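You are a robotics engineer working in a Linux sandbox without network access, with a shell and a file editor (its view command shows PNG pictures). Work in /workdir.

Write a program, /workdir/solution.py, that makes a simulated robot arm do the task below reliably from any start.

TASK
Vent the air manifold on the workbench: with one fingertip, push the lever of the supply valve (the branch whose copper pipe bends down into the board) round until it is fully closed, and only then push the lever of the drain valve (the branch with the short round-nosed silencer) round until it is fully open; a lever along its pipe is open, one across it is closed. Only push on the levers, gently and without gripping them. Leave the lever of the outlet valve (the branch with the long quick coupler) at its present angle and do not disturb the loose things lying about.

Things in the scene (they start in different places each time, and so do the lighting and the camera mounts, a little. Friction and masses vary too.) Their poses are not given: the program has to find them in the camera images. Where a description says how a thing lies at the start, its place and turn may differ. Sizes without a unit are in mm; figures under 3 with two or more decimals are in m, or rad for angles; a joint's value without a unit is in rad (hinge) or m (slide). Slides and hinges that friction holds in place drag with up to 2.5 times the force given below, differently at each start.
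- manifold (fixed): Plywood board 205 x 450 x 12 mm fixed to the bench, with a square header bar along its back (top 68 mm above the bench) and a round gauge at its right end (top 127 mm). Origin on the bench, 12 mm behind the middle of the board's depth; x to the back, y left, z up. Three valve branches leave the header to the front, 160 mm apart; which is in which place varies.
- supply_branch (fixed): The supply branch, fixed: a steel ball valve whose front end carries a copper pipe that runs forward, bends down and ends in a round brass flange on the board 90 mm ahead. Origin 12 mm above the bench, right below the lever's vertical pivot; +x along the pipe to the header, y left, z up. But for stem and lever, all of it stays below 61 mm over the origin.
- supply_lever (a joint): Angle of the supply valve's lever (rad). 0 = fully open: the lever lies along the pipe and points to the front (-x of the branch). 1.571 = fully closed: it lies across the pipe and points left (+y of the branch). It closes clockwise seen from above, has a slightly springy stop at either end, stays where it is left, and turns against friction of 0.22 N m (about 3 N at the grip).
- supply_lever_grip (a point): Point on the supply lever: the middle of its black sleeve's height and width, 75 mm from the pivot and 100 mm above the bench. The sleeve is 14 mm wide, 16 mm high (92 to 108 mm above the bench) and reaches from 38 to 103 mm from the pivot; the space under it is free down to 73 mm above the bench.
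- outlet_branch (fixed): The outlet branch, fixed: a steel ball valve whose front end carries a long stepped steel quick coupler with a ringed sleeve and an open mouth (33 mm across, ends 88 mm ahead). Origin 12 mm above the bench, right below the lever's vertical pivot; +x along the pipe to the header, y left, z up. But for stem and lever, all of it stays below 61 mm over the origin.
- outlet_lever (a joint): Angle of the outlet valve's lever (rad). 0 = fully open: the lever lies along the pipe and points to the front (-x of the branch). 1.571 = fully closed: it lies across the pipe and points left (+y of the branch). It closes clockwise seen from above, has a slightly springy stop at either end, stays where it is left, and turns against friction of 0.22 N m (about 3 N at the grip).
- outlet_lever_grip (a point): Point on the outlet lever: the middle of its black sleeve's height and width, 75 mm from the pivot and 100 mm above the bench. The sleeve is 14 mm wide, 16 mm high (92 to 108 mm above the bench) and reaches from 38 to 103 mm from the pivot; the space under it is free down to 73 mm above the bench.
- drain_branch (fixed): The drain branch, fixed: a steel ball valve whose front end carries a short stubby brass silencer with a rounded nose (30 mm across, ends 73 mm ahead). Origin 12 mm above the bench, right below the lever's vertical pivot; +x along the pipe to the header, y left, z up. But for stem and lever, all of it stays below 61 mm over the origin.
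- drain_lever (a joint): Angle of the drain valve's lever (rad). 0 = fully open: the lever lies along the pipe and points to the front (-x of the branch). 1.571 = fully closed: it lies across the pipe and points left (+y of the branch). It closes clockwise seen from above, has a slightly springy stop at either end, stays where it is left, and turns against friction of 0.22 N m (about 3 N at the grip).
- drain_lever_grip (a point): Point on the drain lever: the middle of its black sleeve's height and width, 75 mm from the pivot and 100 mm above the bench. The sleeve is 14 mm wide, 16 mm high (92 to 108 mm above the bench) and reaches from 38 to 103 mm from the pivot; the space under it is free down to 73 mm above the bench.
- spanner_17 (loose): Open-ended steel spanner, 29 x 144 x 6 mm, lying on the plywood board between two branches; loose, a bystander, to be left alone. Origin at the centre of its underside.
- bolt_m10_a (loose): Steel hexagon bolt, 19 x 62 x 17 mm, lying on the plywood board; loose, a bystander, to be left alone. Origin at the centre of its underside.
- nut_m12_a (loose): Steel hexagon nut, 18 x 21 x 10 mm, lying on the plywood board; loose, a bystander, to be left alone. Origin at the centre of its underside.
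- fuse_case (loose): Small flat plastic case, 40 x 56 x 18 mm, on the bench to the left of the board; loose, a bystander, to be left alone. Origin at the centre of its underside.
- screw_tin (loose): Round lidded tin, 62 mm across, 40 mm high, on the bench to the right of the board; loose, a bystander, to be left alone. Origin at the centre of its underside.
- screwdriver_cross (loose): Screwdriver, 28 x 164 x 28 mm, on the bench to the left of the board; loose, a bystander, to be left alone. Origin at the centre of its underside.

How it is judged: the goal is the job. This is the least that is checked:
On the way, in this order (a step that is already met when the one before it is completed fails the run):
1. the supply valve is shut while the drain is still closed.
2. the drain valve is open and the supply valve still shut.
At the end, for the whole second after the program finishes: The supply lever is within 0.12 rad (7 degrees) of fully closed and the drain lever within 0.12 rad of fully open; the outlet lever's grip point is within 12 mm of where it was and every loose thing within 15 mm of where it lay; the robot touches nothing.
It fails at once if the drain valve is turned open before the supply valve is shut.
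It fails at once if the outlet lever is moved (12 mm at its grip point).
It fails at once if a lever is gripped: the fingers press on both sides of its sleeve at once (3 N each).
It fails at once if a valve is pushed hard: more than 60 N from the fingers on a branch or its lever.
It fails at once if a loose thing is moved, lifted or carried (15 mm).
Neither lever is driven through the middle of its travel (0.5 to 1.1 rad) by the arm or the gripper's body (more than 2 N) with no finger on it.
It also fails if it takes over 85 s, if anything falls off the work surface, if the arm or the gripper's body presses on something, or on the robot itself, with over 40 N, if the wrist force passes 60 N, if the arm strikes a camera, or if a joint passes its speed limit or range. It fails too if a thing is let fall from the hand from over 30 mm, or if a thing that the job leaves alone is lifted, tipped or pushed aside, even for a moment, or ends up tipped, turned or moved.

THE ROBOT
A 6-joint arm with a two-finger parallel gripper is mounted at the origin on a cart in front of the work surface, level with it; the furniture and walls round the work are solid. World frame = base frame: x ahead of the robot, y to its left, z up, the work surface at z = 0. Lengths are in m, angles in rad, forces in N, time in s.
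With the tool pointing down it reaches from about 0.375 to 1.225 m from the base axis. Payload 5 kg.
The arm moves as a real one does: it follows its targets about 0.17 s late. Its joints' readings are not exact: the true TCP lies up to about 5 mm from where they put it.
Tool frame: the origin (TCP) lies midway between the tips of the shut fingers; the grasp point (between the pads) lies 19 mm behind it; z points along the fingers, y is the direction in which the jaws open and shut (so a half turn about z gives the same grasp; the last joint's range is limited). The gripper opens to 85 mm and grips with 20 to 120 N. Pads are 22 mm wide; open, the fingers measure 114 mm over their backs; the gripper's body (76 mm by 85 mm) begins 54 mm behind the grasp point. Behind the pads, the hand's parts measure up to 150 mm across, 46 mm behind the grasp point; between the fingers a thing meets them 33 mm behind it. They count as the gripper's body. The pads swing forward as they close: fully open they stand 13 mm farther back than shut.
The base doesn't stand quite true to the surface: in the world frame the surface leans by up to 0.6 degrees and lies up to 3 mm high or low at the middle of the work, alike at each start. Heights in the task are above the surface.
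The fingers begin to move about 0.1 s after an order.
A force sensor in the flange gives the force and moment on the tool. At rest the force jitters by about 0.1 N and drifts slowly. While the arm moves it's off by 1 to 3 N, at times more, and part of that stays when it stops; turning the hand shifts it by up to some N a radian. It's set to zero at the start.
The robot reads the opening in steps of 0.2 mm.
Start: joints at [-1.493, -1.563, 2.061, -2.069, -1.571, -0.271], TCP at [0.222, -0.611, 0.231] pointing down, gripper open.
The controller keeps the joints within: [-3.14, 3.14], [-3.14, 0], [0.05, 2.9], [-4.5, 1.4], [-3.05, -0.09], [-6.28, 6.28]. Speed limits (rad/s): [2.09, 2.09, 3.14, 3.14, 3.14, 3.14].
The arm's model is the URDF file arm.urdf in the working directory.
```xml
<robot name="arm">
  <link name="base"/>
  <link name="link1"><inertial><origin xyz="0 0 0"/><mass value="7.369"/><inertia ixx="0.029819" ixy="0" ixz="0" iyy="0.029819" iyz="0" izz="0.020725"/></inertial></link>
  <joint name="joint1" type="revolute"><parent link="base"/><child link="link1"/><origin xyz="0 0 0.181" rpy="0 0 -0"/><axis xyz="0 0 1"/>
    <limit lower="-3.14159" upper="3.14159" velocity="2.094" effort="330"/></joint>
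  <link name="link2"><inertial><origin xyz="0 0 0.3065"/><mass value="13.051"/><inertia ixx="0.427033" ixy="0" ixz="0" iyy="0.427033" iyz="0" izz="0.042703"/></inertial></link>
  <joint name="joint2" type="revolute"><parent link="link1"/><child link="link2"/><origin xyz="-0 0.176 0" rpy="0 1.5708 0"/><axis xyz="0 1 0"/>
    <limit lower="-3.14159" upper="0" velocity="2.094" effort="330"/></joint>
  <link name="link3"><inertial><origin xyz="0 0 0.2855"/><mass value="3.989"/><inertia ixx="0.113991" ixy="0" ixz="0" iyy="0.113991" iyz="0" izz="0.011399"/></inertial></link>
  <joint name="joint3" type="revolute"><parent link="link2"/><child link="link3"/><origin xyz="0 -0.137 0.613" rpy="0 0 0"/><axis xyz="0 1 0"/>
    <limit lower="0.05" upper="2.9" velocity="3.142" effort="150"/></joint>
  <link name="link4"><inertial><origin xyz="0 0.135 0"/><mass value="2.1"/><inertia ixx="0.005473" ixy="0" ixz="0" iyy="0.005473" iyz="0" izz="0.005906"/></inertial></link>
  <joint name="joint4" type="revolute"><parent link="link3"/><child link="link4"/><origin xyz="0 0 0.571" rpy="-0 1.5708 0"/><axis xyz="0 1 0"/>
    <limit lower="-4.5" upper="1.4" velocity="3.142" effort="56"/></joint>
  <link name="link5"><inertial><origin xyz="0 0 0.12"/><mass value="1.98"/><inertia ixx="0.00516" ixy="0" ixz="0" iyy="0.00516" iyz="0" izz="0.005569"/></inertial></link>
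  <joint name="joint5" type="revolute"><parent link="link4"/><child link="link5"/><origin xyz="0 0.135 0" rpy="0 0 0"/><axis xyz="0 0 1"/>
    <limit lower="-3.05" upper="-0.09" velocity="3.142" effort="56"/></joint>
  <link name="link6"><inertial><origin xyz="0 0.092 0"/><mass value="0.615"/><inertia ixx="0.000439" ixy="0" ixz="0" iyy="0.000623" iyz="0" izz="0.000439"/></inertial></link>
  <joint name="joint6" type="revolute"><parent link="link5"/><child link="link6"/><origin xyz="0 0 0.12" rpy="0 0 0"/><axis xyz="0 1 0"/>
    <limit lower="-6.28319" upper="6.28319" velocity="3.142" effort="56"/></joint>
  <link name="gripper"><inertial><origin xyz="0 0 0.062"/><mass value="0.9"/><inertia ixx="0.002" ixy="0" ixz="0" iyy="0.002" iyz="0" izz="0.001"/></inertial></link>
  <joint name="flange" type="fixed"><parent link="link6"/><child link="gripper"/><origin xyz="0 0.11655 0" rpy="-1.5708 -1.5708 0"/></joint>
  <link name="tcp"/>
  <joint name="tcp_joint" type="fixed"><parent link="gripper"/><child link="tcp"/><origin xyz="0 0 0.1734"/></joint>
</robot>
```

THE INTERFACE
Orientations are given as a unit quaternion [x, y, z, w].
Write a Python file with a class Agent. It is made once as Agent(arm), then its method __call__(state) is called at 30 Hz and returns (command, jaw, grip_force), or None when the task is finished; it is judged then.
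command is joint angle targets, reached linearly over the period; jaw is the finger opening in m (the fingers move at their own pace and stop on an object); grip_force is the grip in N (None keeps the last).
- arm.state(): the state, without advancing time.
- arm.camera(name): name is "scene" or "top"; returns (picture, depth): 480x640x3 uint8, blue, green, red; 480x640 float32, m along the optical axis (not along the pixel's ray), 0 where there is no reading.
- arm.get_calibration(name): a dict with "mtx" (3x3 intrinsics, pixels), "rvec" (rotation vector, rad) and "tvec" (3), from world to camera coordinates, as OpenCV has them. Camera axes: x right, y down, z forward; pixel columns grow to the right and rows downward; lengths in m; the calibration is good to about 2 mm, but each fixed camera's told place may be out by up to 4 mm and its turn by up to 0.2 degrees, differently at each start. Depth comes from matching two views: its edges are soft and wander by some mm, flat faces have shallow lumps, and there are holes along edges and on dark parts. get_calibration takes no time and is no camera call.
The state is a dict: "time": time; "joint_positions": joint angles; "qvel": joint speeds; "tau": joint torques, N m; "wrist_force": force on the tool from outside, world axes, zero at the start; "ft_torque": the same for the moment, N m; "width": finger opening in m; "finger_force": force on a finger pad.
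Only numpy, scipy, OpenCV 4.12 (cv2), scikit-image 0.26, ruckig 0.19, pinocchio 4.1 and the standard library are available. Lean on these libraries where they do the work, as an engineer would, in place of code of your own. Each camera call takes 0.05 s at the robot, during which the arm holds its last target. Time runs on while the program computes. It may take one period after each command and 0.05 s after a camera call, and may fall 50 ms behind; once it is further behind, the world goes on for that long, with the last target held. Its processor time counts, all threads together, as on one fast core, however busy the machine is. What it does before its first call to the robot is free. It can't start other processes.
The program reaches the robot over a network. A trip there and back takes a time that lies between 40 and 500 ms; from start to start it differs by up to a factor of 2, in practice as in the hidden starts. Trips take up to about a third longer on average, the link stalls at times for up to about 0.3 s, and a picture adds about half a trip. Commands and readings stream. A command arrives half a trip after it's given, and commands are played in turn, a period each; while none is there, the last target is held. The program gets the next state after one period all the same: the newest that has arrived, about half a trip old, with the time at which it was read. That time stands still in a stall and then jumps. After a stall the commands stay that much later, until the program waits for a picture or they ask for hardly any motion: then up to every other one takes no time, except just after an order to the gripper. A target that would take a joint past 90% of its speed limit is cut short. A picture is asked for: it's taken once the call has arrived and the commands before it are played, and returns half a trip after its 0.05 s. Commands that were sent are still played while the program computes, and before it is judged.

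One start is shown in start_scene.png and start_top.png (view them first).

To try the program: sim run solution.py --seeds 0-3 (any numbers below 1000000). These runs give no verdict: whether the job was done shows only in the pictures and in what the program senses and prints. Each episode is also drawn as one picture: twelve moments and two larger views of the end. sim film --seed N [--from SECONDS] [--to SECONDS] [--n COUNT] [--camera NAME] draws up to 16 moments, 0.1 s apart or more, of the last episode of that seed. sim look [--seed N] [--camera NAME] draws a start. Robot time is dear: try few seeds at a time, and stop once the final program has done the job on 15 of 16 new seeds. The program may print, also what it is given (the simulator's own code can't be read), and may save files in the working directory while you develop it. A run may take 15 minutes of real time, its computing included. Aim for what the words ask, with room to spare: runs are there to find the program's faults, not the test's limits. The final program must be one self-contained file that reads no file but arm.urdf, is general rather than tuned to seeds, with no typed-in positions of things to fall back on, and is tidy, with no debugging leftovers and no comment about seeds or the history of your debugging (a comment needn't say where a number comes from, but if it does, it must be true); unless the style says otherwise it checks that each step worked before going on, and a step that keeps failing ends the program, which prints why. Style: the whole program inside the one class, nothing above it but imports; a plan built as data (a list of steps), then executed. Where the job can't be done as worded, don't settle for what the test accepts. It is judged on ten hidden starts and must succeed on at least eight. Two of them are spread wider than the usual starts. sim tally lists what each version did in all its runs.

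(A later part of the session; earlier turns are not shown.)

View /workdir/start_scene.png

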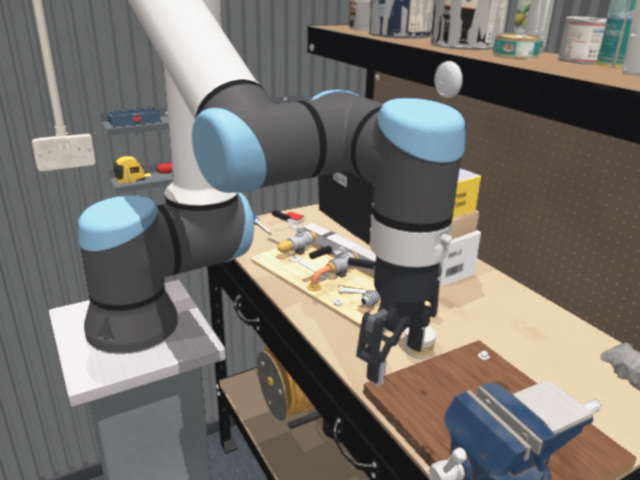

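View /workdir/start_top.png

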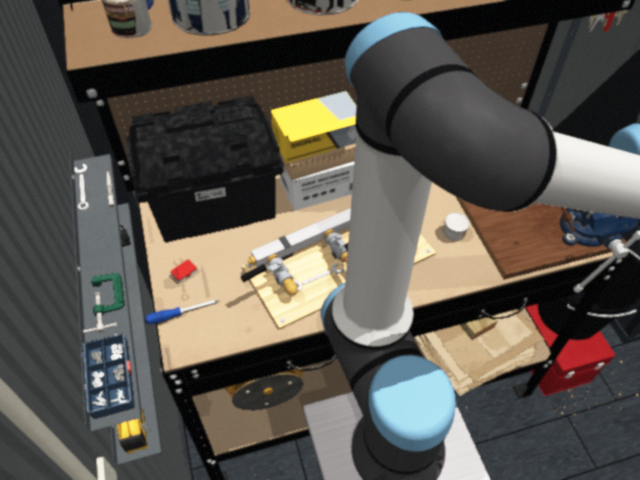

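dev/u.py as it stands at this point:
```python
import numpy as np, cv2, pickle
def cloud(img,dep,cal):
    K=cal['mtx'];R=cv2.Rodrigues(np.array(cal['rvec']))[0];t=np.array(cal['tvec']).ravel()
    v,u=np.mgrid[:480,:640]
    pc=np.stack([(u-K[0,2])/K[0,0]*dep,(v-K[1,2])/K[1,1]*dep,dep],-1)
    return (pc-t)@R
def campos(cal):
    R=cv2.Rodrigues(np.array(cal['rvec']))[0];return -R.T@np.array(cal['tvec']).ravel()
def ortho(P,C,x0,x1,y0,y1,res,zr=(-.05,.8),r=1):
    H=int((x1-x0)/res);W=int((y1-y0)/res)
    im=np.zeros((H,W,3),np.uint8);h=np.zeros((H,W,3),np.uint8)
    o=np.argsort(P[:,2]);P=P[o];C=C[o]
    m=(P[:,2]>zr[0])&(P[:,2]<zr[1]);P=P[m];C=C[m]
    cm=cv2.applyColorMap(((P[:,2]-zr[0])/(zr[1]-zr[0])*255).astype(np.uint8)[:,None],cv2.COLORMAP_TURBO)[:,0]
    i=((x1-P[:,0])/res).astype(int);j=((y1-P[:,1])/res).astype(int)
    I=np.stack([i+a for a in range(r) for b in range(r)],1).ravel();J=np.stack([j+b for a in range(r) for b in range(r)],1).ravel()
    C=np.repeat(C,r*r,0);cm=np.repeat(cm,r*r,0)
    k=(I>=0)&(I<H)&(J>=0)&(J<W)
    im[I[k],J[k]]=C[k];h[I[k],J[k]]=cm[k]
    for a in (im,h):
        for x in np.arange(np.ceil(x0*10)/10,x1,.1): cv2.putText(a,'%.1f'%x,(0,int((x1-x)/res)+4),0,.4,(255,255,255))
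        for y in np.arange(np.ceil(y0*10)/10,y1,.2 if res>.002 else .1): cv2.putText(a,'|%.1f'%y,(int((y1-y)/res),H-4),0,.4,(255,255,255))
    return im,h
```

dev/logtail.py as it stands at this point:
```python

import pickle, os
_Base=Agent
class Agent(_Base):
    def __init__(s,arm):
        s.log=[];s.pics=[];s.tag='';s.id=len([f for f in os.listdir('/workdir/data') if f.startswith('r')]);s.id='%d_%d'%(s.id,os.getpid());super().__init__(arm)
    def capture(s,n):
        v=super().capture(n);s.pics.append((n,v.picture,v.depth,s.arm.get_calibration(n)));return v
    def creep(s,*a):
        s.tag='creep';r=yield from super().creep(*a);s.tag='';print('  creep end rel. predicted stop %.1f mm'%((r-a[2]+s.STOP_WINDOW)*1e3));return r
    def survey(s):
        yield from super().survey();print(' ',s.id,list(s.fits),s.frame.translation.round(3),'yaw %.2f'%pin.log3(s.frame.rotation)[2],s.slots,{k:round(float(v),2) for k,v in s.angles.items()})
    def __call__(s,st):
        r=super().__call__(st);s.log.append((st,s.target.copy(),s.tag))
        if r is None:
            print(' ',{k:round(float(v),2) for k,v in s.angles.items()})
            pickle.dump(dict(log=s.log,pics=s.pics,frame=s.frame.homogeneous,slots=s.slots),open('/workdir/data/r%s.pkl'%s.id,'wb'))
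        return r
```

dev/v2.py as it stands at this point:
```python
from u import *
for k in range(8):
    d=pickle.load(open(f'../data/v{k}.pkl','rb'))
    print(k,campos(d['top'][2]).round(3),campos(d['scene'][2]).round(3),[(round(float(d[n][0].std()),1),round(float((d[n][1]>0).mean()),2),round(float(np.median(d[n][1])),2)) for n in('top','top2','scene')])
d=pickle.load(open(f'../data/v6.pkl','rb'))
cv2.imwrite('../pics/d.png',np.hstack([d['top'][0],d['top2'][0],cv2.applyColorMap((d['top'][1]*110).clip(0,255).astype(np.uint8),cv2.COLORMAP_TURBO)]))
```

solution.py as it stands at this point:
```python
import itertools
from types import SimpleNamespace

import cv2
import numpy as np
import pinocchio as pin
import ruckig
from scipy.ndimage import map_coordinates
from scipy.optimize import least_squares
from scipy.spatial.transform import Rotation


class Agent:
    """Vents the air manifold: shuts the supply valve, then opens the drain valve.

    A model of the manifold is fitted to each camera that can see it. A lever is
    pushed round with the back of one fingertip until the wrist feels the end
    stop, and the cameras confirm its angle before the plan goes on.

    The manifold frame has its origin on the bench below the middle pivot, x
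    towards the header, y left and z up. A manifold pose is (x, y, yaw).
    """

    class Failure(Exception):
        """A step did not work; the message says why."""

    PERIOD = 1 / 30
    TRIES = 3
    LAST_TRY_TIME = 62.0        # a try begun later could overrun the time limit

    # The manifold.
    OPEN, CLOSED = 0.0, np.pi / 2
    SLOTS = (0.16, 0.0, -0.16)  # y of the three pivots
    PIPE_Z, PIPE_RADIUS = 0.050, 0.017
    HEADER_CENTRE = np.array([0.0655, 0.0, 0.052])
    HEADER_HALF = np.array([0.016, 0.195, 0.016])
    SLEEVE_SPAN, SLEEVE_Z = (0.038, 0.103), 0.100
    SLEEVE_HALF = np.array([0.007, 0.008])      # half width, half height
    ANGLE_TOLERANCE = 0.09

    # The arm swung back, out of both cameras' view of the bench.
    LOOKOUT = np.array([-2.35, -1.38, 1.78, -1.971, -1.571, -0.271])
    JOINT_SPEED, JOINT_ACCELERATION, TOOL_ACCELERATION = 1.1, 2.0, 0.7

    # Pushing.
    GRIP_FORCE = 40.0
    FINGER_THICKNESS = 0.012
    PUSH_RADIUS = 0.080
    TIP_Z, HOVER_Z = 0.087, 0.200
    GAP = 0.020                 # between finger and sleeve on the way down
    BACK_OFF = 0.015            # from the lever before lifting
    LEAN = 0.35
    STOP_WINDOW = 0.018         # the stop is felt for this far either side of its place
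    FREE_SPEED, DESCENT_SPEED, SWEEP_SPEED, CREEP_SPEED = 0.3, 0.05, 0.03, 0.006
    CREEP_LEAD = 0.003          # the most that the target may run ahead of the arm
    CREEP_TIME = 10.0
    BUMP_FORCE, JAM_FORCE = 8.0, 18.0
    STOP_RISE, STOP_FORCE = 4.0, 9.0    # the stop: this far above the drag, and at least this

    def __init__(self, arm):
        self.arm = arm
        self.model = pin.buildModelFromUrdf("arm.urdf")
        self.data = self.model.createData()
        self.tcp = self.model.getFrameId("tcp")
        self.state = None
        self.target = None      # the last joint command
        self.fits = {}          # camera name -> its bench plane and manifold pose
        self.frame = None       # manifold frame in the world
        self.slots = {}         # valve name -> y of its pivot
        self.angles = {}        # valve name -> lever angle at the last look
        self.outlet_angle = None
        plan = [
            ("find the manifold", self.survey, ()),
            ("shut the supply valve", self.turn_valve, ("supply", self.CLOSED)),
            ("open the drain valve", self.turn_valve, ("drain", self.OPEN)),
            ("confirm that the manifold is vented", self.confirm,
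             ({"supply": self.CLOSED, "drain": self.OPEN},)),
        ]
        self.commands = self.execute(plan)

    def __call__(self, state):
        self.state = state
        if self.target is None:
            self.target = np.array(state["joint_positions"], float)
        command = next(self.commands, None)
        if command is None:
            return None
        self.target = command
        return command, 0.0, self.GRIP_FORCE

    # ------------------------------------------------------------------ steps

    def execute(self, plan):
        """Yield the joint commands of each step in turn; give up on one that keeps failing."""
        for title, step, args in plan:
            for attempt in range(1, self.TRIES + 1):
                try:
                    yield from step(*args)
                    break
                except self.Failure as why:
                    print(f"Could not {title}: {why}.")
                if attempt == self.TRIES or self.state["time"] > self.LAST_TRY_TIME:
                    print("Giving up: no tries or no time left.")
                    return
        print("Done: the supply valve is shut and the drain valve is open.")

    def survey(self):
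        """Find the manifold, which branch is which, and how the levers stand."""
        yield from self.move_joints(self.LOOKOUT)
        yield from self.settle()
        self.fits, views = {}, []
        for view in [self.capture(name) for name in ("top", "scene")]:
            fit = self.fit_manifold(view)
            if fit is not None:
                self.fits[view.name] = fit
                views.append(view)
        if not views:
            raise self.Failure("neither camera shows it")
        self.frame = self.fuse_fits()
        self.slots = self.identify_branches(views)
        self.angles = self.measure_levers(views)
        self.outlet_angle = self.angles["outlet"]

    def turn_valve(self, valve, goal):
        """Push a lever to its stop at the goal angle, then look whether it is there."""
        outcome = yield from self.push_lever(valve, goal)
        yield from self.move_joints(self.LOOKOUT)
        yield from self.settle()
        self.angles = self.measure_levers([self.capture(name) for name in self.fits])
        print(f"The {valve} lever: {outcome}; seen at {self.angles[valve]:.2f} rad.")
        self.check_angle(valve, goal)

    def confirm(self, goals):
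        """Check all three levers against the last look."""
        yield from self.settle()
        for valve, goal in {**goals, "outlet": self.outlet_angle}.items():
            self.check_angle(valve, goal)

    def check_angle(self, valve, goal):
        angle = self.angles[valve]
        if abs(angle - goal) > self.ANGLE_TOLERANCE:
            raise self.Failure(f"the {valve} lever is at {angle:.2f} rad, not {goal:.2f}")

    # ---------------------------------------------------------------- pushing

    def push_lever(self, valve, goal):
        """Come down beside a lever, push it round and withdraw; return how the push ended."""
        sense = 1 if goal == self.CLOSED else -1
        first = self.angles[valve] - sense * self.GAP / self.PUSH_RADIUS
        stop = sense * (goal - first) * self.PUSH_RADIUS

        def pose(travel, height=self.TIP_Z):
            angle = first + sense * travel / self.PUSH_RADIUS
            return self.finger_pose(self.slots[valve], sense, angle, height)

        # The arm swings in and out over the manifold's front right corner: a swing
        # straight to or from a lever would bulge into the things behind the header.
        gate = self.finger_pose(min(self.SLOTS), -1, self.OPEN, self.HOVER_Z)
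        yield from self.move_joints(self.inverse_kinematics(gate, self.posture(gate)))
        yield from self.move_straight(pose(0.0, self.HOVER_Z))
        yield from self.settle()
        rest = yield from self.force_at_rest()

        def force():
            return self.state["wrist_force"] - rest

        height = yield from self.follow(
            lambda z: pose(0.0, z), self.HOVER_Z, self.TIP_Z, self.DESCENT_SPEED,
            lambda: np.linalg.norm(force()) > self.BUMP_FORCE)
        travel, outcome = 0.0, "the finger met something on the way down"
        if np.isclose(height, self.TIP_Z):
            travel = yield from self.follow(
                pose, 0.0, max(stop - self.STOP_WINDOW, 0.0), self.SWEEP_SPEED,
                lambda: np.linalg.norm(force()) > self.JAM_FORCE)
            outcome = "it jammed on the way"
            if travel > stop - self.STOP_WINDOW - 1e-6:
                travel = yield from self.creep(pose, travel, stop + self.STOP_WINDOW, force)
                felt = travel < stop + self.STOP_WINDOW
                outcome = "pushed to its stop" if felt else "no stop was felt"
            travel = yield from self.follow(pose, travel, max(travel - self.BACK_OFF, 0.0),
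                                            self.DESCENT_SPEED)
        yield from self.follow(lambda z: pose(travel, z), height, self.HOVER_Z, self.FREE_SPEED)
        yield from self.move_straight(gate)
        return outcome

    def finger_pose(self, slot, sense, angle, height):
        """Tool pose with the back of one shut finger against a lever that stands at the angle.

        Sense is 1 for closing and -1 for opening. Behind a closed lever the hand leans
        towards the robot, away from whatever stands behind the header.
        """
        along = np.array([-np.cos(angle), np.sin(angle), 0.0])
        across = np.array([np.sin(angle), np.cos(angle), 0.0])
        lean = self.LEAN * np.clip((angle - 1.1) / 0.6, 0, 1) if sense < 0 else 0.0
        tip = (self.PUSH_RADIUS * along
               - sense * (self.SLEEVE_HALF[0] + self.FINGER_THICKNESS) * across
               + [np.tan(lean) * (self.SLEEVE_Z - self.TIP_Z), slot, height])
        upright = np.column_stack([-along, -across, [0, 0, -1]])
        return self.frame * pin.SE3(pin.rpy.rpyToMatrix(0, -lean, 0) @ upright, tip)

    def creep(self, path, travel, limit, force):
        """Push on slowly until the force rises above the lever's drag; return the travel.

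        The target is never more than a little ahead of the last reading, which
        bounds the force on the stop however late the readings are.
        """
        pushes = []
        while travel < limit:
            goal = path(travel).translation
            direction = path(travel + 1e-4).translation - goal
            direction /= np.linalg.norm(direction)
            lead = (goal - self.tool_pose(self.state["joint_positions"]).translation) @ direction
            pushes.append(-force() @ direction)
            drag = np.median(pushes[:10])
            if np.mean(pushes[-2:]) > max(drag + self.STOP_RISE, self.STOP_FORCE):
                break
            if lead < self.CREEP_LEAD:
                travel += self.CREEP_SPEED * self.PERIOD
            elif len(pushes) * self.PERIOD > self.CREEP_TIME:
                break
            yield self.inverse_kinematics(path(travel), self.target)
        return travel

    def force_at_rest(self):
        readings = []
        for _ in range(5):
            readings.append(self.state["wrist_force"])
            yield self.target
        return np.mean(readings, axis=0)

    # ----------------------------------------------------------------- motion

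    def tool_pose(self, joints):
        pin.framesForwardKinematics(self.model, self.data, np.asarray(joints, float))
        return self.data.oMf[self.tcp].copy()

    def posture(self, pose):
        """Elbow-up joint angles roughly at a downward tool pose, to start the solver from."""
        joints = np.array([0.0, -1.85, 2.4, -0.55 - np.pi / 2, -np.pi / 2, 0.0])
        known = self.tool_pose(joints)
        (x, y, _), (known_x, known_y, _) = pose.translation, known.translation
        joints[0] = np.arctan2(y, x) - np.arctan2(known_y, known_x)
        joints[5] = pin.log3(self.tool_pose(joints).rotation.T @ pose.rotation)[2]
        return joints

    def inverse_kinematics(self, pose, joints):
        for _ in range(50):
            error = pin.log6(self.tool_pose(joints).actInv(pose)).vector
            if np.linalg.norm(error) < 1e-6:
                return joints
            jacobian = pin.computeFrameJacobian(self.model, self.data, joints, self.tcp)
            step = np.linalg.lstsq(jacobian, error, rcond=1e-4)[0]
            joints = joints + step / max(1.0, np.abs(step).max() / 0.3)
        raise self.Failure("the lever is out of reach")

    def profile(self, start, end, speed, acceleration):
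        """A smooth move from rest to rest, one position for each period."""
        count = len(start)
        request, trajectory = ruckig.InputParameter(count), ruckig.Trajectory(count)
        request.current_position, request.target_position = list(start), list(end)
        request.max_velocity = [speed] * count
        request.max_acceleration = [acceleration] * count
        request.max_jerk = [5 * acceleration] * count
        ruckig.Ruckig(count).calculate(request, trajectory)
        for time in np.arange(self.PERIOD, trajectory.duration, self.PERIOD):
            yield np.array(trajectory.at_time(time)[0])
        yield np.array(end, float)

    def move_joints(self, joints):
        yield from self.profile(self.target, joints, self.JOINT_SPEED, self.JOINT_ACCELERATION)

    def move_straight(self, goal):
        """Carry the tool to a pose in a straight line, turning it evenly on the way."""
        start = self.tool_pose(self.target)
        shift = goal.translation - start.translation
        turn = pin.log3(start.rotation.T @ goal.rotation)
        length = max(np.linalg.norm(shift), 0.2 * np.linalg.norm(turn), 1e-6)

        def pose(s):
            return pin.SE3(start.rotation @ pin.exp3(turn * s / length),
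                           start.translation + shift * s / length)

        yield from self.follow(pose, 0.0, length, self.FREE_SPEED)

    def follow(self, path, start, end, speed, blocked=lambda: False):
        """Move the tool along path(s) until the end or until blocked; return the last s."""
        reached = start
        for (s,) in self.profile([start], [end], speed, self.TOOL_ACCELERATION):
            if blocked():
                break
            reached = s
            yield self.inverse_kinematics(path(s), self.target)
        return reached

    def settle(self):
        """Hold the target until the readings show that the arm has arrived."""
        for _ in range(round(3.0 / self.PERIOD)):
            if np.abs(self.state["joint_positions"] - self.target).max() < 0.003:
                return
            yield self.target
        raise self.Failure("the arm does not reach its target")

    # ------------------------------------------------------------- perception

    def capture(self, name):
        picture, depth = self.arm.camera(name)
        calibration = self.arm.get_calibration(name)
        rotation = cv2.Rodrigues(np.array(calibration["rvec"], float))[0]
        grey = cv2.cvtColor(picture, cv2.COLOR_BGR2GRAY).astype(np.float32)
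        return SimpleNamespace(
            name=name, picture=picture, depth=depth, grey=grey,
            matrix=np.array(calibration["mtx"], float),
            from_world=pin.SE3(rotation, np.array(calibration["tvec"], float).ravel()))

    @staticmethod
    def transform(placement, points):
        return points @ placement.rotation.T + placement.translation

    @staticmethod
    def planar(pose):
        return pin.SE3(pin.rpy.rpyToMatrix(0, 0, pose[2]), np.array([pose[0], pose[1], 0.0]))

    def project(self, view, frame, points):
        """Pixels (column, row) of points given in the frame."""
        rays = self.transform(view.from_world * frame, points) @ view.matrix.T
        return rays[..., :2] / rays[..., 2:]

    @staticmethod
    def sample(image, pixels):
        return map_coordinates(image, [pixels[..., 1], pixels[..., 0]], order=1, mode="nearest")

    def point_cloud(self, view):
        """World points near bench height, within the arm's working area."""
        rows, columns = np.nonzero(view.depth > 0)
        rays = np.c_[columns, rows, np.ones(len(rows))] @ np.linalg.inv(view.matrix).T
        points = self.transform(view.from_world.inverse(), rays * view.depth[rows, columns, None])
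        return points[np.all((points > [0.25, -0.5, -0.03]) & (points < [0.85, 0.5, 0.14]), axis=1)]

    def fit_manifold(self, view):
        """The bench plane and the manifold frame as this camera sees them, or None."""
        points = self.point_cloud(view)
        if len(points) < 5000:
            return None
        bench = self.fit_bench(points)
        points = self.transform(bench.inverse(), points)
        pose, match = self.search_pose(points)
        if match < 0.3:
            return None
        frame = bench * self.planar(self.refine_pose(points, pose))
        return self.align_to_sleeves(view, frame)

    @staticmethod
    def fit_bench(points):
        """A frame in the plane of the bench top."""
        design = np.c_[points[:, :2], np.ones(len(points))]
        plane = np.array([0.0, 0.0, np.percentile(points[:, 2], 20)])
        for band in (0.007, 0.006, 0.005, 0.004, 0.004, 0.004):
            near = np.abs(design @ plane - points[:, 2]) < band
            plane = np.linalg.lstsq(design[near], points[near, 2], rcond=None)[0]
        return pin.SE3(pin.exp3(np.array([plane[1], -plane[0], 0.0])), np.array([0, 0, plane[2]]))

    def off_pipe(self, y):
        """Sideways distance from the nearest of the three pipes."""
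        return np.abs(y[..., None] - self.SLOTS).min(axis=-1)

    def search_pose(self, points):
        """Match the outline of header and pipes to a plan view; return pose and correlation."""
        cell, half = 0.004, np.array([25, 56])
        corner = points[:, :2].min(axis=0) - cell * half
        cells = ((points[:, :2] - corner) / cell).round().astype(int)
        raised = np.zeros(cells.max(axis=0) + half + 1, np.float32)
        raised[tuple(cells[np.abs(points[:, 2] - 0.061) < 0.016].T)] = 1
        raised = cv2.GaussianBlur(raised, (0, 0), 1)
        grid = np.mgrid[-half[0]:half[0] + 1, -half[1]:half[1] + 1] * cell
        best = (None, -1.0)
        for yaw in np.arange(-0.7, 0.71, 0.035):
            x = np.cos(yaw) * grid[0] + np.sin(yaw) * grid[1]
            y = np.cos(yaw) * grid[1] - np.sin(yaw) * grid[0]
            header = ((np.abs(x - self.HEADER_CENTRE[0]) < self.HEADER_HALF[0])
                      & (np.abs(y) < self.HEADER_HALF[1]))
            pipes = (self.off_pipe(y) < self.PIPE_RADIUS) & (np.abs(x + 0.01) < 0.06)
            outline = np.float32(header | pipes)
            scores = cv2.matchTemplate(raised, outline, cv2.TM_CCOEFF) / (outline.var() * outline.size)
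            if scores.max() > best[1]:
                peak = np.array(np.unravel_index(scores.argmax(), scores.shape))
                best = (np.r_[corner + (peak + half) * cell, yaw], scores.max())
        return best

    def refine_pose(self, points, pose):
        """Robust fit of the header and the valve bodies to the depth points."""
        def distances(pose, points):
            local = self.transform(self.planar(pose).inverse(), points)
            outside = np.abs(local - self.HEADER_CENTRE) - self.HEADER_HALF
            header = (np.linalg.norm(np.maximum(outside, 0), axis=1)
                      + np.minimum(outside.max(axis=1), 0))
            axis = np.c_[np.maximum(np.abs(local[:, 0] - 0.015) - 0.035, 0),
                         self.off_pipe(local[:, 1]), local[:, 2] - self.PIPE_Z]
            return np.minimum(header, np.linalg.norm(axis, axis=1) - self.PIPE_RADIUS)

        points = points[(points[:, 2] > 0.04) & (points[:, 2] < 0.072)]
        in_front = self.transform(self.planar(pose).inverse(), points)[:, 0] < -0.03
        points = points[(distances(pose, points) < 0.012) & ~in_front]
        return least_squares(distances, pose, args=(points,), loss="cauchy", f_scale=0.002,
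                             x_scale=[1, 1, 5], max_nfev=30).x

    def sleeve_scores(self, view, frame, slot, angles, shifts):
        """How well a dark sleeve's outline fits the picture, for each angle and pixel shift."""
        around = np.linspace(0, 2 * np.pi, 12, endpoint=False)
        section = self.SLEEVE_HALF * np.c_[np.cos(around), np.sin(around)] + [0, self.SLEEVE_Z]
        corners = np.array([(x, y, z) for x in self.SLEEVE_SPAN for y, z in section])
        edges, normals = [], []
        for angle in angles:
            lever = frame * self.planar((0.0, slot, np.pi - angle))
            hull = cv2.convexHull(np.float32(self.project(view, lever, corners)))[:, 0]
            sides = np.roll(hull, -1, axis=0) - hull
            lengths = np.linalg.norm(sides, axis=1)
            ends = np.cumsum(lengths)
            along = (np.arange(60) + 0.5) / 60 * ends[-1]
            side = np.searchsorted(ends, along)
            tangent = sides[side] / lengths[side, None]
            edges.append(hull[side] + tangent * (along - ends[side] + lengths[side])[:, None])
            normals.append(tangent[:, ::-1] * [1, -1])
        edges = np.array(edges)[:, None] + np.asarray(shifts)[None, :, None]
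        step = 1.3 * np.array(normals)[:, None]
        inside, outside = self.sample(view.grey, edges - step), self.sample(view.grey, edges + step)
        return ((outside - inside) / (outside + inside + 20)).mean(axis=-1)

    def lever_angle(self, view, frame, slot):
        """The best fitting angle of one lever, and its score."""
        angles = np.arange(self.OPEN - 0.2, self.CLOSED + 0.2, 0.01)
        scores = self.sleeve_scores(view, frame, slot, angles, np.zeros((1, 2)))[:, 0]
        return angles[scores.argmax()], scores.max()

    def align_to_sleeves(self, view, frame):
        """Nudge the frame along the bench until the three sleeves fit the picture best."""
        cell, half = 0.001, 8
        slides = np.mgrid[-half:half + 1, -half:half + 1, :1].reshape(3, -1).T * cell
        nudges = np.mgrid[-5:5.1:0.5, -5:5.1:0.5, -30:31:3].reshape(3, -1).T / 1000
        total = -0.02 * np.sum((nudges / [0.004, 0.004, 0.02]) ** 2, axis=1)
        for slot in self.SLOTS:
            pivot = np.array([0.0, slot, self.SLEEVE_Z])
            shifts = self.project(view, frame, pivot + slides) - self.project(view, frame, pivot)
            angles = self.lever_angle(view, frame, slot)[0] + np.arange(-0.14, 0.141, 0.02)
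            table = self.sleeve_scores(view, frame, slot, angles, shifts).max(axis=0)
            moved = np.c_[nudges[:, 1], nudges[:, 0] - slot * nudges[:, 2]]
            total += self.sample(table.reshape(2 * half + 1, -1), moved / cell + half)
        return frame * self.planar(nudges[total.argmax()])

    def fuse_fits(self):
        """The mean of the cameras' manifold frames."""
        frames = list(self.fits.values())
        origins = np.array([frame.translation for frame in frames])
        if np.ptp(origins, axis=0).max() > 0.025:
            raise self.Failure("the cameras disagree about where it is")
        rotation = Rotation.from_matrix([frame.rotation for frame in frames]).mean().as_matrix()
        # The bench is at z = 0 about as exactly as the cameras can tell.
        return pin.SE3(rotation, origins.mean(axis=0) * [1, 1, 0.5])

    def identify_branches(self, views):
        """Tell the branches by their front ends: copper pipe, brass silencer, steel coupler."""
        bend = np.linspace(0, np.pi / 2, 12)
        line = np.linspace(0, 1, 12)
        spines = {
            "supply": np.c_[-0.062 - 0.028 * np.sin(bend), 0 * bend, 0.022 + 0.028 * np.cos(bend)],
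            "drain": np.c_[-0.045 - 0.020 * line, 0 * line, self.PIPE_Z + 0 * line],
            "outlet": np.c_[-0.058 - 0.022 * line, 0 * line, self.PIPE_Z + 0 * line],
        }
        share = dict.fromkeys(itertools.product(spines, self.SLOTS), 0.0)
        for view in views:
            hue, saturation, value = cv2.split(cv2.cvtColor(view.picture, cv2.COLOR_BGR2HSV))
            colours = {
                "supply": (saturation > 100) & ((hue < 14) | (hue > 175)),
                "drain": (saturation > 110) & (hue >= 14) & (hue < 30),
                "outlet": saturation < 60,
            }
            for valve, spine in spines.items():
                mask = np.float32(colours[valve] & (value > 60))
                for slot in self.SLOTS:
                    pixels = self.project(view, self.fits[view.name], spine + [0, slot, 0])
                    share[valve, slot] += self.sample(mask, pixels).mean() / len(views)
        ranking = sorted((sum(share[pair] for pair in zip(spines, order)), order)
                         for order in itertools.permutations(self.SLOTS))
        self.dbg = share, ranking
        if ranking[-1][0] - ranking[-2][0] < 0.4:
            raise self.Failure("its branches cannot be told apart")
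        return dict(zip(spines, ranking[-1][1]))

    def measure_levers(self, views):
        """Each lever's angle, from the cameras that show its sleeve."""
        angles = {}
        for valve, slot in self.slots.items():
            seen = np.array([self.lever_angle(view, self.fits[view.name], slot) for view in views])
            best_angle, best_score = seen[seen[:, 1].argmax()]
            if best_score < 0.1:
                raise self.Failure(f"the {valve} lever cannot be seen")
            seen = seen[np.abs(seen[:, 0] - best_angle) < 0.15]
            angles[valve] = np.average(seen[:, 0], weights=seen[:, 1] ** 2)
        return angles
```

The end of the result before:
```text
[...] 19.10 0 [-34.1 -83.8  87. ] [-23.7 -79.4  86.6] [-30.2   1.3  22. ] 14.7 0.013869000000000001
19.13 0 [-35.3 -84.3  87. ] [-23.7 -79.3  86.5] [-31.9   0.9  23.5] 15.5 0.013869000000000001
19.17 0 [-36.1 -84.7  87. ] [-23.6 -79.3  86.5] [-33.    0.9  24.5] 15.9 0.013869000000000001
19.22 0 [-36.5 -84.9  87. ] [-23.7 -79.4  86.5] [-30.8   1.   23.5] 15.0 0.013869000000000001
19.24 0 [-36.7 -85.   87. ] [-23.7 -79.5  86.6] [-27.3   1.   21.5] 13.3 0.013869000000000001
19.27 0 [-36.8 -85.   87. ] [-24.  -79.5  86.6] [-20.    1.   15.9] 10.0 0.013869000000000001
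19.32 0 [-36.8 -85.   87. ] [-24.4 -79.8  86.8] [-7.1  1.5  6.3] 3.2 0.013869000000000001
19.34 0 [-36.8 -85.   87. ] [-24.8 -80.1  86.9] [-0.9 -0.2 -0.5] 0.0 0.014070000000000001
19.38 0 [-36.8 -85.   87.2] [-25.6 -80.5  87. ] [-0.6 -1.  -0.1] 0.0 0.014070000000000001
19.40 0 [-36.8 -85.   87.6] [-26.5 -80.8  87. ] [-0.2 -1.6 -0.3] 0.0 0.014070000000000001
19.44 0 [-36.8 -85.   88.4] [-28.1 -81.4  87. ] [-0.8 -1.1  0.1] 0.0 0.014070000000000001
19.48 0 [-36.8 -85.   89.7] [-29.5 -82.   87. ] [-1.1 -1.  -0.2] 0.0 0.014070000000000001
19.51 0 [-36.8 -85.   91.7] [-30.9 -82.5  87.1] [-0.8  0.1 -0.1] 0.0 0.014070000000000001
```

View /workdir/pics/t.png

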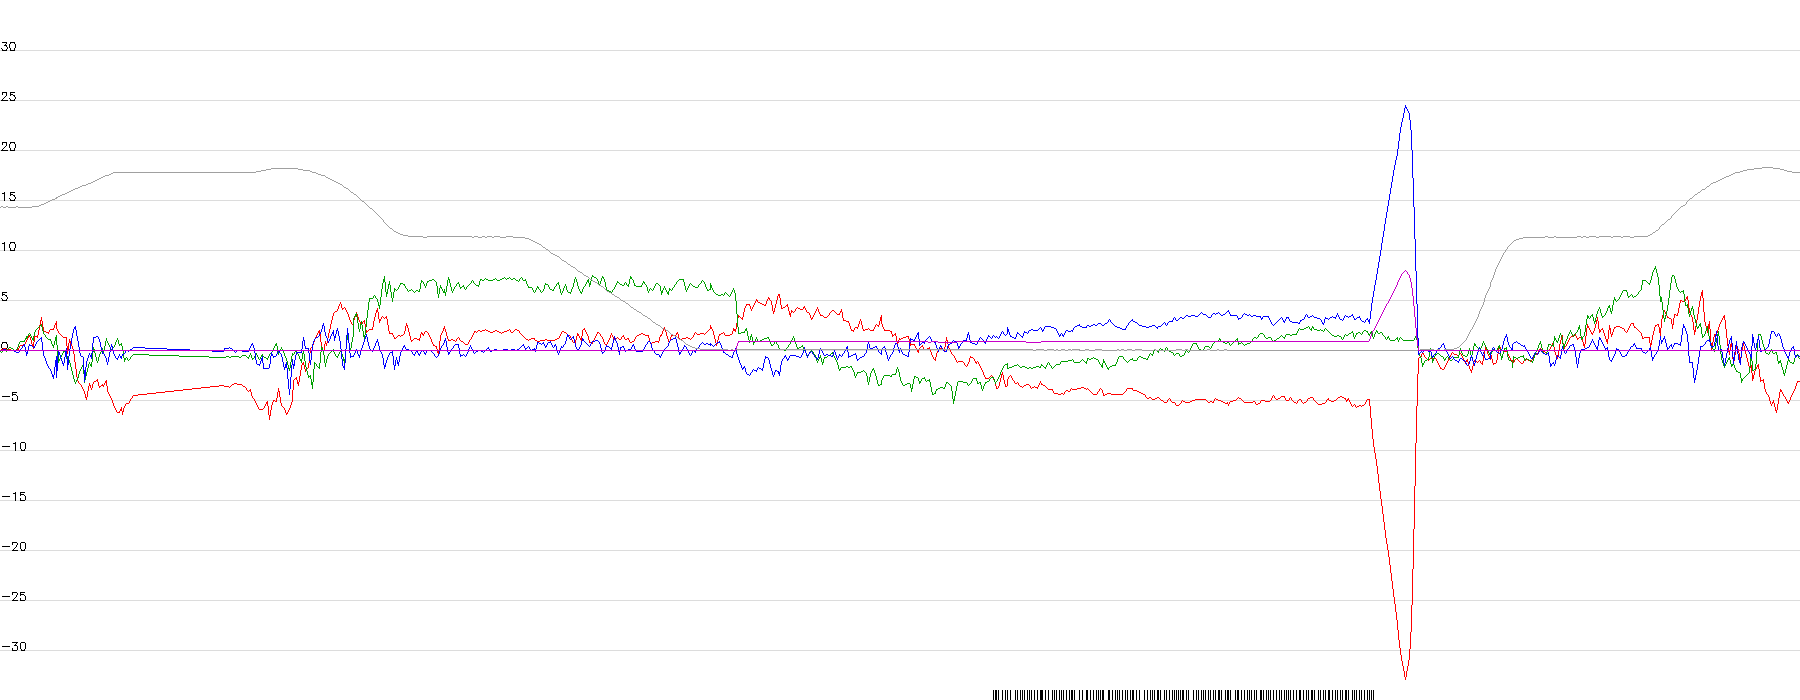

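```bash
cd /workdir; cat > solution.py <<'E'
import itertools
from types import SimpleNamespace

import cv2
import numpy as np
import pinocchio as pin
import ruckig
from scipy.ndimage import map_coordinates
from scipy.optimize import least_squares
from scipy.spatial.transform import Rotation


class Agent:
    """Vents the air manifold: shuts the supply valve, then opens the drain valve.

    A model of the manifold is fitted to each camera that can see it. A lever is
    pushed round with the back of one fingertip until the pad feels the end stop,
    and the cameras confirm its angle before the plan goes on.

    The manifold frame has its origin on the bench below the middle pivot, x
    towards the header, y left and z up. Units are m, rad, N and s.
    """

    class Failure(Exception):
        """A step did not work; the message says why."""

    PERIOD = 1 / 30
    TRIES = 3
    LAST_TRY_TIME = 62.0            # no step is tried again after this

    # The manifold, in its own frame.
    OPEN, CLOSED = 0.0, np.pi / 2
    SLOTS = (0.16, 0.0, -0.16)      # y of the three pivots
    PIPE_Z, PIPE_RADIUS = 0.050, 0.017
    HEADER_CENTRE = np.array([0.0655, 0.0, 0.052])
    HEADER_HALF = np.array([0.016, 0.195, 0.016])
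    SLEEVE_SPAN, SLEEVE_Z = (0.038, 0.103), 0.100
    SLEEVE_HALF = np.array([0.007, 0.008])      # half width, half height

    # Seeing.
    MIN_MATCH, MIN_CONTRAST, MIN_COLOUR_MARGIN = 0.3, 0.1, 0.4
    CAMERA_AGREEMENT = 0.025
    ANGLE_TOLERANCE = 0.09

    # Moving. At the lookout the arm is swung back, out of both cameras' view of the bench.
    LOOKOUT = np.array([-2.35, -1.38, 1.78, -1.971, -1.571, -0.271])
    JOINT_SPEED, JOINT_ACCELERATION, TOOL_ACCELERATION = 1.1, 2.0, 0.7
    FREE_SPEED, NEAR_SPEED, SWEEP_SPEED = 0.3, 0.06, 0.03

    # Pushing.
    GRIP_FORCE = 40.0
    FINGER_THICKNESS = 0.011
    PUSH_RADIUS = 0.080
    TIP_Z, HOVER_Z = 0.087, 0.200
    GAP = 0.020                     # between finger and sleeve on the way down
    BACK_OFF = 0.015                # from the lever before lifting
    LEAN = 0.35
    STOP_WINDOW = 0.016             # the stop is felt for this far either side of its place
    SLOW_ZONE = 0.005               # the creep is slowest from this far before that place
    CREEP_SPEEDS = (0.0045, 0.0016)
    CREEP_TIME = 20.0
    PAD_TOUCH, PAD_STOP, PAD_JAM = 0.5, 5.5, 8.0
    WRIST_BUMP, WRIST_JAM = 8.0, 25.0

    def __init__(self, arm):
        self.arm = arm
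        self.model = pin.buildModelFromUrdf("arm.urdf")
        self.data = self.model.createData()
        self.tcp = self.model.getFrameId("tcp")
        self.state = None
        self.target = None          # the last joint command
        self.wrist_zero = np.zeros(3)
        self.fits = {}              # camera name -> the manifold frame as that camera sees it
        self.frame = None           # the manifold frame in the world
        self.slots = {}             # valve name -> y of its pivot
        self.angles = {}            # valve name -> lever angle at the last look
        self.outlet_start = None
        plan = [
            ("find the manifold", self.survey, ()),
            ("shut the supply valve", self.turn_valve, ("supply", self.CLOSED)),
            ("open the drain valve", self.turn_valve, ("drain", self.OPEN)),
            ("confirm all three levers", self.confirm, ()),
        ]
        self.commands = self.execute(plan)

    def __call__(self, state):
        self.state = state
        if self.target is None:
            self.target = np.array(state["joint_positions"], float)
        command = next(self.commands, None)
        if command is None:
            return None
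        self.target = command
        return command, 0.0, self.GRIP_FORCE

    # ------------------------------------------------------------------ steps

    def execute(self, plan):
        """Yield the joint commands of each step in turn; give up on one that keeps failing."""
        for title, step, args in plan:
            for attempt in range(1, self.TRIES + 1):
                try:
                    yield from step(*args)
                    break
                except self.Failure as why:
                    print(f"Could not {title}: {why}.")
                if attempt == self.TRIES or self.state["time"] > self.LAST_TRY_TIME:
                    print("Giving up: no tries or no time left.")
                    return
        print("Done: the supply valve is shut and the drain valve is open.")

    def survey(self):
        """Find the manifold, which branch is which, and how the levers stand."""
        views = yield from self.look(("top", "scene"))
        self.fits = self.locate(views)
        views = [view for view in views if view.name in self.fits]
        self.frame = self.fuse(self.fits.values())
        self.slots = self.identify_branches(views)
        self.angles = self.measure_levers(views)
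        self.outlet_start = self.angles["outlet"]

    def turn_valve(self, valve, goal):
        """Push a lever to its stop at the goal angle, then look whether it is there."""
        outcome = yield from self.push_lever(valve, goal)
        self.angles = self.measure_levers((yield from self.look(self.fits)))
        print(f"The {valve} lever: {outcome}; seen at {self.angles[valve]:.2f} rad.")
        self.check_angle(valve, goal)

    def confirm(self):
        self.angles = self.measure_levers((yield from self.look(self.fits)))
        self.check_angle("supply", self.CLOSED)
        self.check_angle("drain", self.OPEN)
        self.check_angle("outlet", self.outlet_start)

    def check_angle(self, valve, goal):
        angle = np.clip(self.angles[valve], self.OPEN, self.CLOSED)
        if abs(angle - goal) > self.ANGLE_TOLERANCE:
            raise self.Failure(f"the {valve} lever is at {angle:.2f} rad, not {goal:.2f}")

    def look(self, cameras):
        """Move the arm out of the way and return a view from each camera."""
        yield from self.move_joints(self.LOOKOUT)
        yield from self.settle()
        return [self.capture(name) for name in cameras]

    # ---------------------------------------------------------------- pushing

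    def push_lever(self, valve, goal):
        """Come down beside a lever, push it round and withdraw; return how the push ended."""
        sense = 1 if goal == self.CLOSED else -1
        first = self.angles[valve] - sense * self.GAP / self.PUSH_RADIUS
        stop = sense * (goal - first) * self.PUSH_RADIUS

        def arc(travel, height=self.TIP_Z):
            angle = first + sense * travel / self.PUSH_RADIUS
            return self.finger_pose(self.slots[valve], sense, angle, height)

        # The arm swings in and out over the manifold's front right corner: a swing
        # straight to or from a lever would bulge into the things behind the header.
        gate = self.finger_pose(min(self.SLOTS), -1, self.OPEN, self.HOVER_Z)
        yield from self.move_joints(self.inverse_kinematics(gate, self.posture(gate)))
        yield from self.move_straight(arc(0.0, self.HOVER_Z))
        yield from self.settle()
        self.wrist_zero = np.array(self.state["wrist_force"])

        height = yield from self.follow(lambda z: arc(0.0, z), self.HOVER_Z, self.TIP_Z,
                                        self.NEAR_SPEED, self.bumped)
        travel, outcome = 0.0, "the hand met something on the way down"
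        if np.isclose(height, self.TIP_Z):
            near_stop = max(stop - self.STOP_WINDOW, 0.0)
            travel = yield from self.follow(arc, 0.0, near_stop, self.SWEEP_SPEED, self.jammed)
            outcome = "it jammed on the way"
            if np.isclose(travel, near_stop):
                travel, felt = yield from self.creep(arc, travel, stop)
                outcome = "pushed to its stop" if felt else "no stop was felt"
            travel = yield from self.follow(arc, travel, max(travel - self.BACK_OFF, 0.0),
                                            self.NEAR_SPEED)
        yield from self.follow(lambda z: arc(travel, z), height, self.HOVER_Z, self.FREE_SPEED)
        yield from self.move_straight(gate)
        return outcome

    def finger_pose(self, slot, sense, angle, height):
        """Tool pose with the back of one shut finger against a lever that stands at the angle.

        Sense is 1 for closing and -1 for opening. Behind a closed lever the hand leans
        towards the robot, away from whatever stands behind the header.
        """
        along = np.array([-np.cos(angle), np.sin(angle), 0.0])
        across = np.array([np.sin(angle), np.cos(angle), 0.0])
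        lean = self.LEAN * np.clip((angle - 1.1) / 0.6, 0, 1) if sense < 0 else 0.0
        tip = (self.PUSH_RADIUS * along
               - sense * (self.SLEEVE_HALF[0] + self.FINGER_THICKNESS) * across
               + [np.tan(lean) * (self.SLEEVE_Z - self.TIP_Z), slot, height])
        upright = np.column_stack([-along, -across, [0, 0, -1]])
        return self.frame * pin.SE3(pin.rpy.rpyToMatrix(0, -lean, 0) @ upright, tip)

    def creep(self, arc, travel, stop):
        """Push on slowly until the pad force rises above the lever's drag, then ease off.

        The stop is stiff and the readings are late, so the target is never let run far
        ahead of the last reading. Returns the travel and whether the stop was felt.
        """
        pad_forces = []
        while (travel < stop + self.STOP_WINDOW
               and len(pad_forces) * self.PERIOD < self.CREEP_TIME):
            pad_forces.append(self.state["finger_force"])
            drag = np.median(pad_forces[-45:])
            in_contact = min(pad_forces[-45:]) > self.PAD_TOUCH
            limit = 1.4 * drag + 0.8 if in_contact else self.PAD_STOP
            if pad_forces[-1] > limit or self.jammed():
                travel -= 0.003
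                yield self.inverse_kinematics(arc(travel), self.target)
                return travel, True
            here = arc(travel).translation
            forward = (arc(travel + 1e-4).translation - here) / 1e-4
            lead = forward @ (here - self.tool_pose(self.state["joint_positions"]).translation)
            speed = np.interp(travel - stop, (-self.STOP_WINDOW, -self.SLOW_ZONE),
                              self.CREEP_SPEEDS)
            if lead < 0.5 * speed + 0.0004:
                travel += speed * self.PERIOD
            yield self.inverse_kinematics(arc(travel), self.target)
        return travel, False

    def wrist_load(self):
        return np.linalg.norm(self.state["wrist_force"] - self.wrist_zero)

    def bumped(self):
        return self.state["finger_force"] > self.PAD_TOUCH or self.wrist_load() > self.WRIST_BUMP

    def jammed(self):
        return self.state["finger_force"] > self.PAD_JAM or self.wrist_load() > self.WRIST_JAM

    # ----------------------------------------------------------------- motion

    def tool_pose(self, joints):
        pin.framesForwardKinematics(self.model, self.data, np.asarray(joints, float))
        return self.data.oMf[self.tcp].copy()

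    def posture(self, pose):
        """Elbow-up joint angles roughly at a downward tool pose, to start the solver from."""
        joints = np.array([0.0, -1.85, 2.4, -0.55 - np.pi / 2, -np.pi / 2, 0.0])
        wanted, known = pose.translation, self.tool_pose(joints).translation
        joints[0] = np.arctan2(wanted[1], wanted[0]) - np.arctan2(known[1], known[0])
        joints[5] = pin.log3(self.tool_pose(joints).rotation.T @ pose.rotation)[2]
        return joints

    def inverse_kinematics(self, pose, joints):
        for _ in range(50):
            error = pin.log6(self.tool_pose(joints).actInv(pose)).vector
            if np.linalg.norm(error) < 1e-6:
                return joints
            jacobian = pin.computeFrameJacobian(self.model, self.data, joints, self.tcp)
            step = np.linalg.lstsq(jacobian, error, rcond=1e-4)[0]
            joints = joints + step / max(1.0, np.abs(step).max() / 0.3)
        raise self.Failure("the lever is out of reach")

    def profile(self, start, end, speed, acceleration):
        """A smooth move from rest to rest, one position for each period."""
        count = len(start)
        request, trajectory = ruckig.InputParameter(count), ruckig.Trajectory(count)
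        request.current_position, request.target_position = list(start), list(end)
        request.max_velocity = [speed] * count
        request.max_acceleration = [acceleration] * count
        request.max_jerk = [5 * acceleration] * count
        ruckig.Ruckig(count).calculate(request, trajectory)
        for time in np.arange(self.PERIOD, trajectory.duration, self.PERIOD):
            yield np.array(trajectory.at_time(time)[0])
        yield np.array(end, float)

    def move_joints(self, joints):
        yield from self.profile(self.target, joints, self.JOINT_SPEED, self.JOINT_ACCELERATION)

    def move_straight(self, goal):
        """Carry the tool to a pose in a straight line, turning it evenly on the way."""
        start = self.tool_pose(self.target)
        shift = goal.translation - start.translation
        turn = pin.log3(start.rotation.T @ goal.rotation)
        length = max(np.linalg.norm(shift), 0.2 * np.linalg.norm(turn), 1e-6)

        def line(s):
            return pin.SE3(start.rotation @ pin.exp3(turn * s / length),
                           start.translation + shift * s / length)

        yield from self.follow(line, 0.0, length, self.FREE_SPEED)

    def follow(self, path, start, end, speed, blocked=lambda: False):
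        """Move the tool along path(s) until the end or until blocked; return the last s."""
        reached = start
        for (s,) in self.profile([start], [end], speed, self.TOOL_ACCELERATION):
            if blocked():
                break
            reached = s
            yield self.inverse_kinematics(path(s), self.target)
        return reached

    def settle(self):
        """Hold the target until the readings show that the arm has arrived."""
        for _ in range(round(3.0 / self.PERIOD)):
            if np.abs(self.state["joint_positions"] - self.target).max() < 0.003:
                return
            yield self.target
        raise self.Failure("the arm does not reach its target")

E
python - <<'E'
old=open('dev/logged.py').read()
p=old[old.index("    # ------------------------------------------------------------- perception"):old.index("\nimport pickle, os")]
i=p.index("    def fit_manifold");j=p.index("    @staticmethod\n    def fit_bench")
p=p[:i]+'''    def locate(self, views):
        """The manifold frame by camera name.

        A camera's view may be wholly or partly blocked, so the best match leads and
        the other camera counts only if it agrees.
        """
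        fits = {view.name: self.fit_manifold(view) for view in views}
        fits = {name: fit for name, fit in fits.items() if fit is not None}
        if not fits:
            raise self.Failure("neither camera shows it")
        best = max(fits.values(), key=lambda fit: fit.match).frame.translation
        return {name: fit.frame for name, fit in fits.items()
                if np.linalg.norm(fit.frame.translation - best) < self.CAMERA_AGREEMENT}

    def fit_manifold(self, view):
        """The manifold frame as this camera sees it and how well it matches, or None."""
        points = self.point_cloud(view)
        if len(points) < 10000:
            return None
        bench = self.fit_bench(points)
        points = self.transform(bench.inverse(), points)
        pose, match = self.search_pose(points)
        if match < self.MIN_MATCH:
            return None
        frame = bench * self.planar(self.refine_pose(points, pose))
        return SimpleNamespace(frame=self.align_to_sleeves(view, frame), match=match)

'''+p[j:]
i=p.index("    def fuse_fits");j=p.index("    def identify_branches")
p=p[:i]+'''    @staticmethod
    def fuse(frames):
        """The mean of the cameras' frames, its height split with the nominal bench at z = 0."""
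        origin = np.mean([frame.translation for frame in frames], axis=0) * [1, 1, 0.5]
        rotation = Rotation.from_matrix([frame.rotation for frame in frames]).mean()
        return pin.SE3(rotation.as_matrix(), origin)

'''+p[j:]
p=p.replace("        self.dbg = share, ranking\n","").replace("[0] < 0.4:","[0] < self.MIN_COLOUR_MARGIN:").replace("best_score < 0.1:","best_score < self.MIN_CONTRAST:").replace("return pose and correlation","return (x, y, yaw) and the match")
p=p.replace("    def planar(pose):\n",'    def planar(pose):\n        """The placement at (x, y, yaw)."""\n')
open('solution.py','a').write(p)
s=open('dev/logtail.py').read()
s=s.replace("(r-a[2]+s.STOP_WINDOW)*1e3","(r[0]+.003-a[2])*1e3")
open('dev/logtail.py','w').write(s)
E
cat > dev/block.py <<'E'
import sys,os;os.chdir('/workdir');sys.path[:0]=['.','dev']
from u import *
from solution import Agent
class Arm:
    def camera(s,n): return s.d[n][:2]
    def get_calibration(s,n): return s.d[n][2]
arm=Arm();rng=np.random.default_rng(0);v,u=np.mgrid[:480,:640]
def go():
    a=Agent(arm);V=[a.capture(n) for n in('top','scene')];a.fits=a.locate(V);V=[x for x in V if x.name in a.fits];a.frame=a.fuse(a.fits.values());a.slots=a.identify_branches(V);a.angles=a.measure_levers(V);return a
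for k in(0,1,2,3,4,5,7):
    d=pickle.load(open(f'data/v{k}.pkl','rb'));arm.d=d;r=go();out=[]
    for m in [u<250,u<290,u<330,u>400,u>360,u>310,v<225,v<245,v<265,v>260]:
        im,de=d['top'][0].copy(),d['top'][1].copy();im[m]=rng.choice([40,120,200]);de[m]=.05;arm.d=dict(d,top=(im,de,d['top'][2]))
        try:
            a=go();out.append('%d/%.0f/%.2f%s'%(len(a.fits),1e3*max(np.linalg.norm(a.frame.act(np.array([0,s,.1]))-r.frame.act(np.array([0,s,.1]))) for s in a.SLOTS),max(abs(a.angles[n]-r.angles[n]) for n in a.angles),'' if a.slots==r.slots else 'BAD'))
        except Exception as e: out.append(repr(e))
    print(k,*out)
E
python dev/block.py; cat solution.py dev/logtail.py > dev/logged.py; sim run dev/logged.py --seeds 4-7
```

```text
0 2/1/0.01 2/1/0.01 1/3/0.02 2/0/0.00 2/1/0.01 1/3/0.02 2/3/0.02 1/3/0.02 1/3/0.02 2/1/0.02
1 2/0/0.00 2/1/0.01 1/4/0.01 2/1/0.01 2/1/0.01 1/4/0.01 2/4/0.02 1/4/0.01 1/4/0.01 2/1/0.01
2 2/0/0.01 2/1/0.02 1/4/0.02 2/1/0.01 2/1/0.00 1/4/0.02 2/1/0.02 1/4/0.02 1/4/0.02 2/1/0.01
3 2/1/0.01 2/2/0.04 1/3/0.04 2/1/0.01 1/3/0.04 1/3/0.04 2/0/0.01 1/3/0.04 1/3/0.04 2/0/0.00
4 2/0/0.00 2/1/0.02 1/2/0.02 2/0/0.01 2/1/0.02 1/2/0.02 2/0/0.01 1/2/0.02 1/2/0.02 2/1/0.02
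5 2/2/0.02 2/0/0.01 1/2/0.01 2/0/0.00 2/0/0.01 1/2/0.01 2/0/0.01 1/2/0.01 1/2/0.01 2/0/0.01
7 2/0/0.00 2/2/0.01 1/2/0.01 2/0/0.02 2/2/0.02 1/2/0.01 1/2/0.01 1/2/0.01 1/2/0.01 2/1/0.02
seed 4: ran (58.44 s, 0.67 s of it while the program computed)
  peaks (forces smoothed over 0.04 s; joint_speed as a share of its limit): {'wrist_N': 14.53, 'joint_speed': 0.64}
  printed:
      2_1678 ['top', 'scene'] [ 0.492 -0.015 -0.003] yaw -0.21 {'supply': 0.16, 'drain': 0.0, 'outlet': -0.16} {'supply': 0.11, 'drain': 1.51, 'outlet': 0.72}
      creep end rel. predicted stop 6.1 mm
    The supply lever: pushed to its stop; seen at 1.58 rad.
      creep end rel. predicted stop -1.4 mm
    The drain lever: pushed to its stop; seen at 0.00 rad.
    Done: the supply valve is shut and the drain valve is open.
      {'supply': 1.58, 'drain': 0.0, 'outlet': 0.72}
seed 5: ran (54.23 s, 0.63 s of it while the program computed)
  peaks (forces smoothed over 0.04 s; joint_speed as a share of its limit): {'wrist_N': 14.51, 'joint_speed': 0.65}
  printed:
      2_1681 ['top', 'scene'] [ 0.504  0.021 -0.002] yaw -0.05 {'supply': -0.16, 'drain': 0.16, 'outlet': 0.0} {'supply': 0.05, 'drain': 1.5, 'outlet': 0.0}
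      creep end rel. predicted stop 2.0 mm
    The supply lever: pushed to its stop; seen at 1.57 rad.
      creep end rel. predicted stop -1.9 mm
    The drain lever: pushed to its stop; seen at -0.02 rad.
    Done: the supply valve is shut and the drain valve is open.
      {'supply': 1.57, 'drain': -0.02, 'outlet': -0.0}
seed 6: ran (55.58 s, 0.32 s of it while the program computed)
  peaks (forces smoothed over 0.04 s; joint_speed as a share of its limit): {'wrist_N': 15.86, 'joint_speed': 0.66}
  printed:
      2_1679 ['scene'] [ 0.508 -0.058  0.   ] yaw -0.09 {'supply': 0.0, 'drain': 0.16, 'outlet': -0.16} {'supply': 0.15, 'drain': 1.5, 'outlet': 1.38}
      creep end rel. predicted stop 2.1 mm
    The supply lever: pushed to its stop; seen at 1.60 rad.
      creep end rel. predicted stop -0.3 mm
    The drain lever: pushed to its stop; seen at 0.01 rad.
    Done: the supply valve is shut and the drain valve is open.
      {'supply': 1.6, 'drain': 0.01, 'outlet': 1.38}
seed 7: ran (56.18 s, 0.62 s of it while the program computed)
  peaks (forces smoothed over 0.04 s; joint_speed as a share of its limit): {'wrist_N': 20.36, 'joint_speed': 0.66}
  printed:
      2_1680 ['top', 'scene'] [ 0.526 -0.052 -0.001] yaw -0.01 {'supply': 0.0, 'drain': 0.16, 'outlet': -0.16} {'supply': 0.07, 'drain': 1.53, 'outlet': 0.39}
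      creep end rel. predicted stop 1.4 mm
    The supply lever: pushed to its stop; seen at 1.58 rad.
      creep end rel. predicted stop 0.8 mm
    The drain lever: pushed to its stop; seen at 0.00 rad.
    Done: the supply valve is shut and the drain valve is open.
      {'supply': 1.58, 'drain': 0.0, 'outlet': 0.39}
seed 4 drawn, picture: /workdir/pics/film_15_4.png
seed 5 drawn, picture: /workdir/pics/film_15_5.png
seed 6 drawn, picture: /workdir/pics/film_15_6.png
seed 7 drawn, picture: /workdir/pics/film_15_7.png
4 run
```

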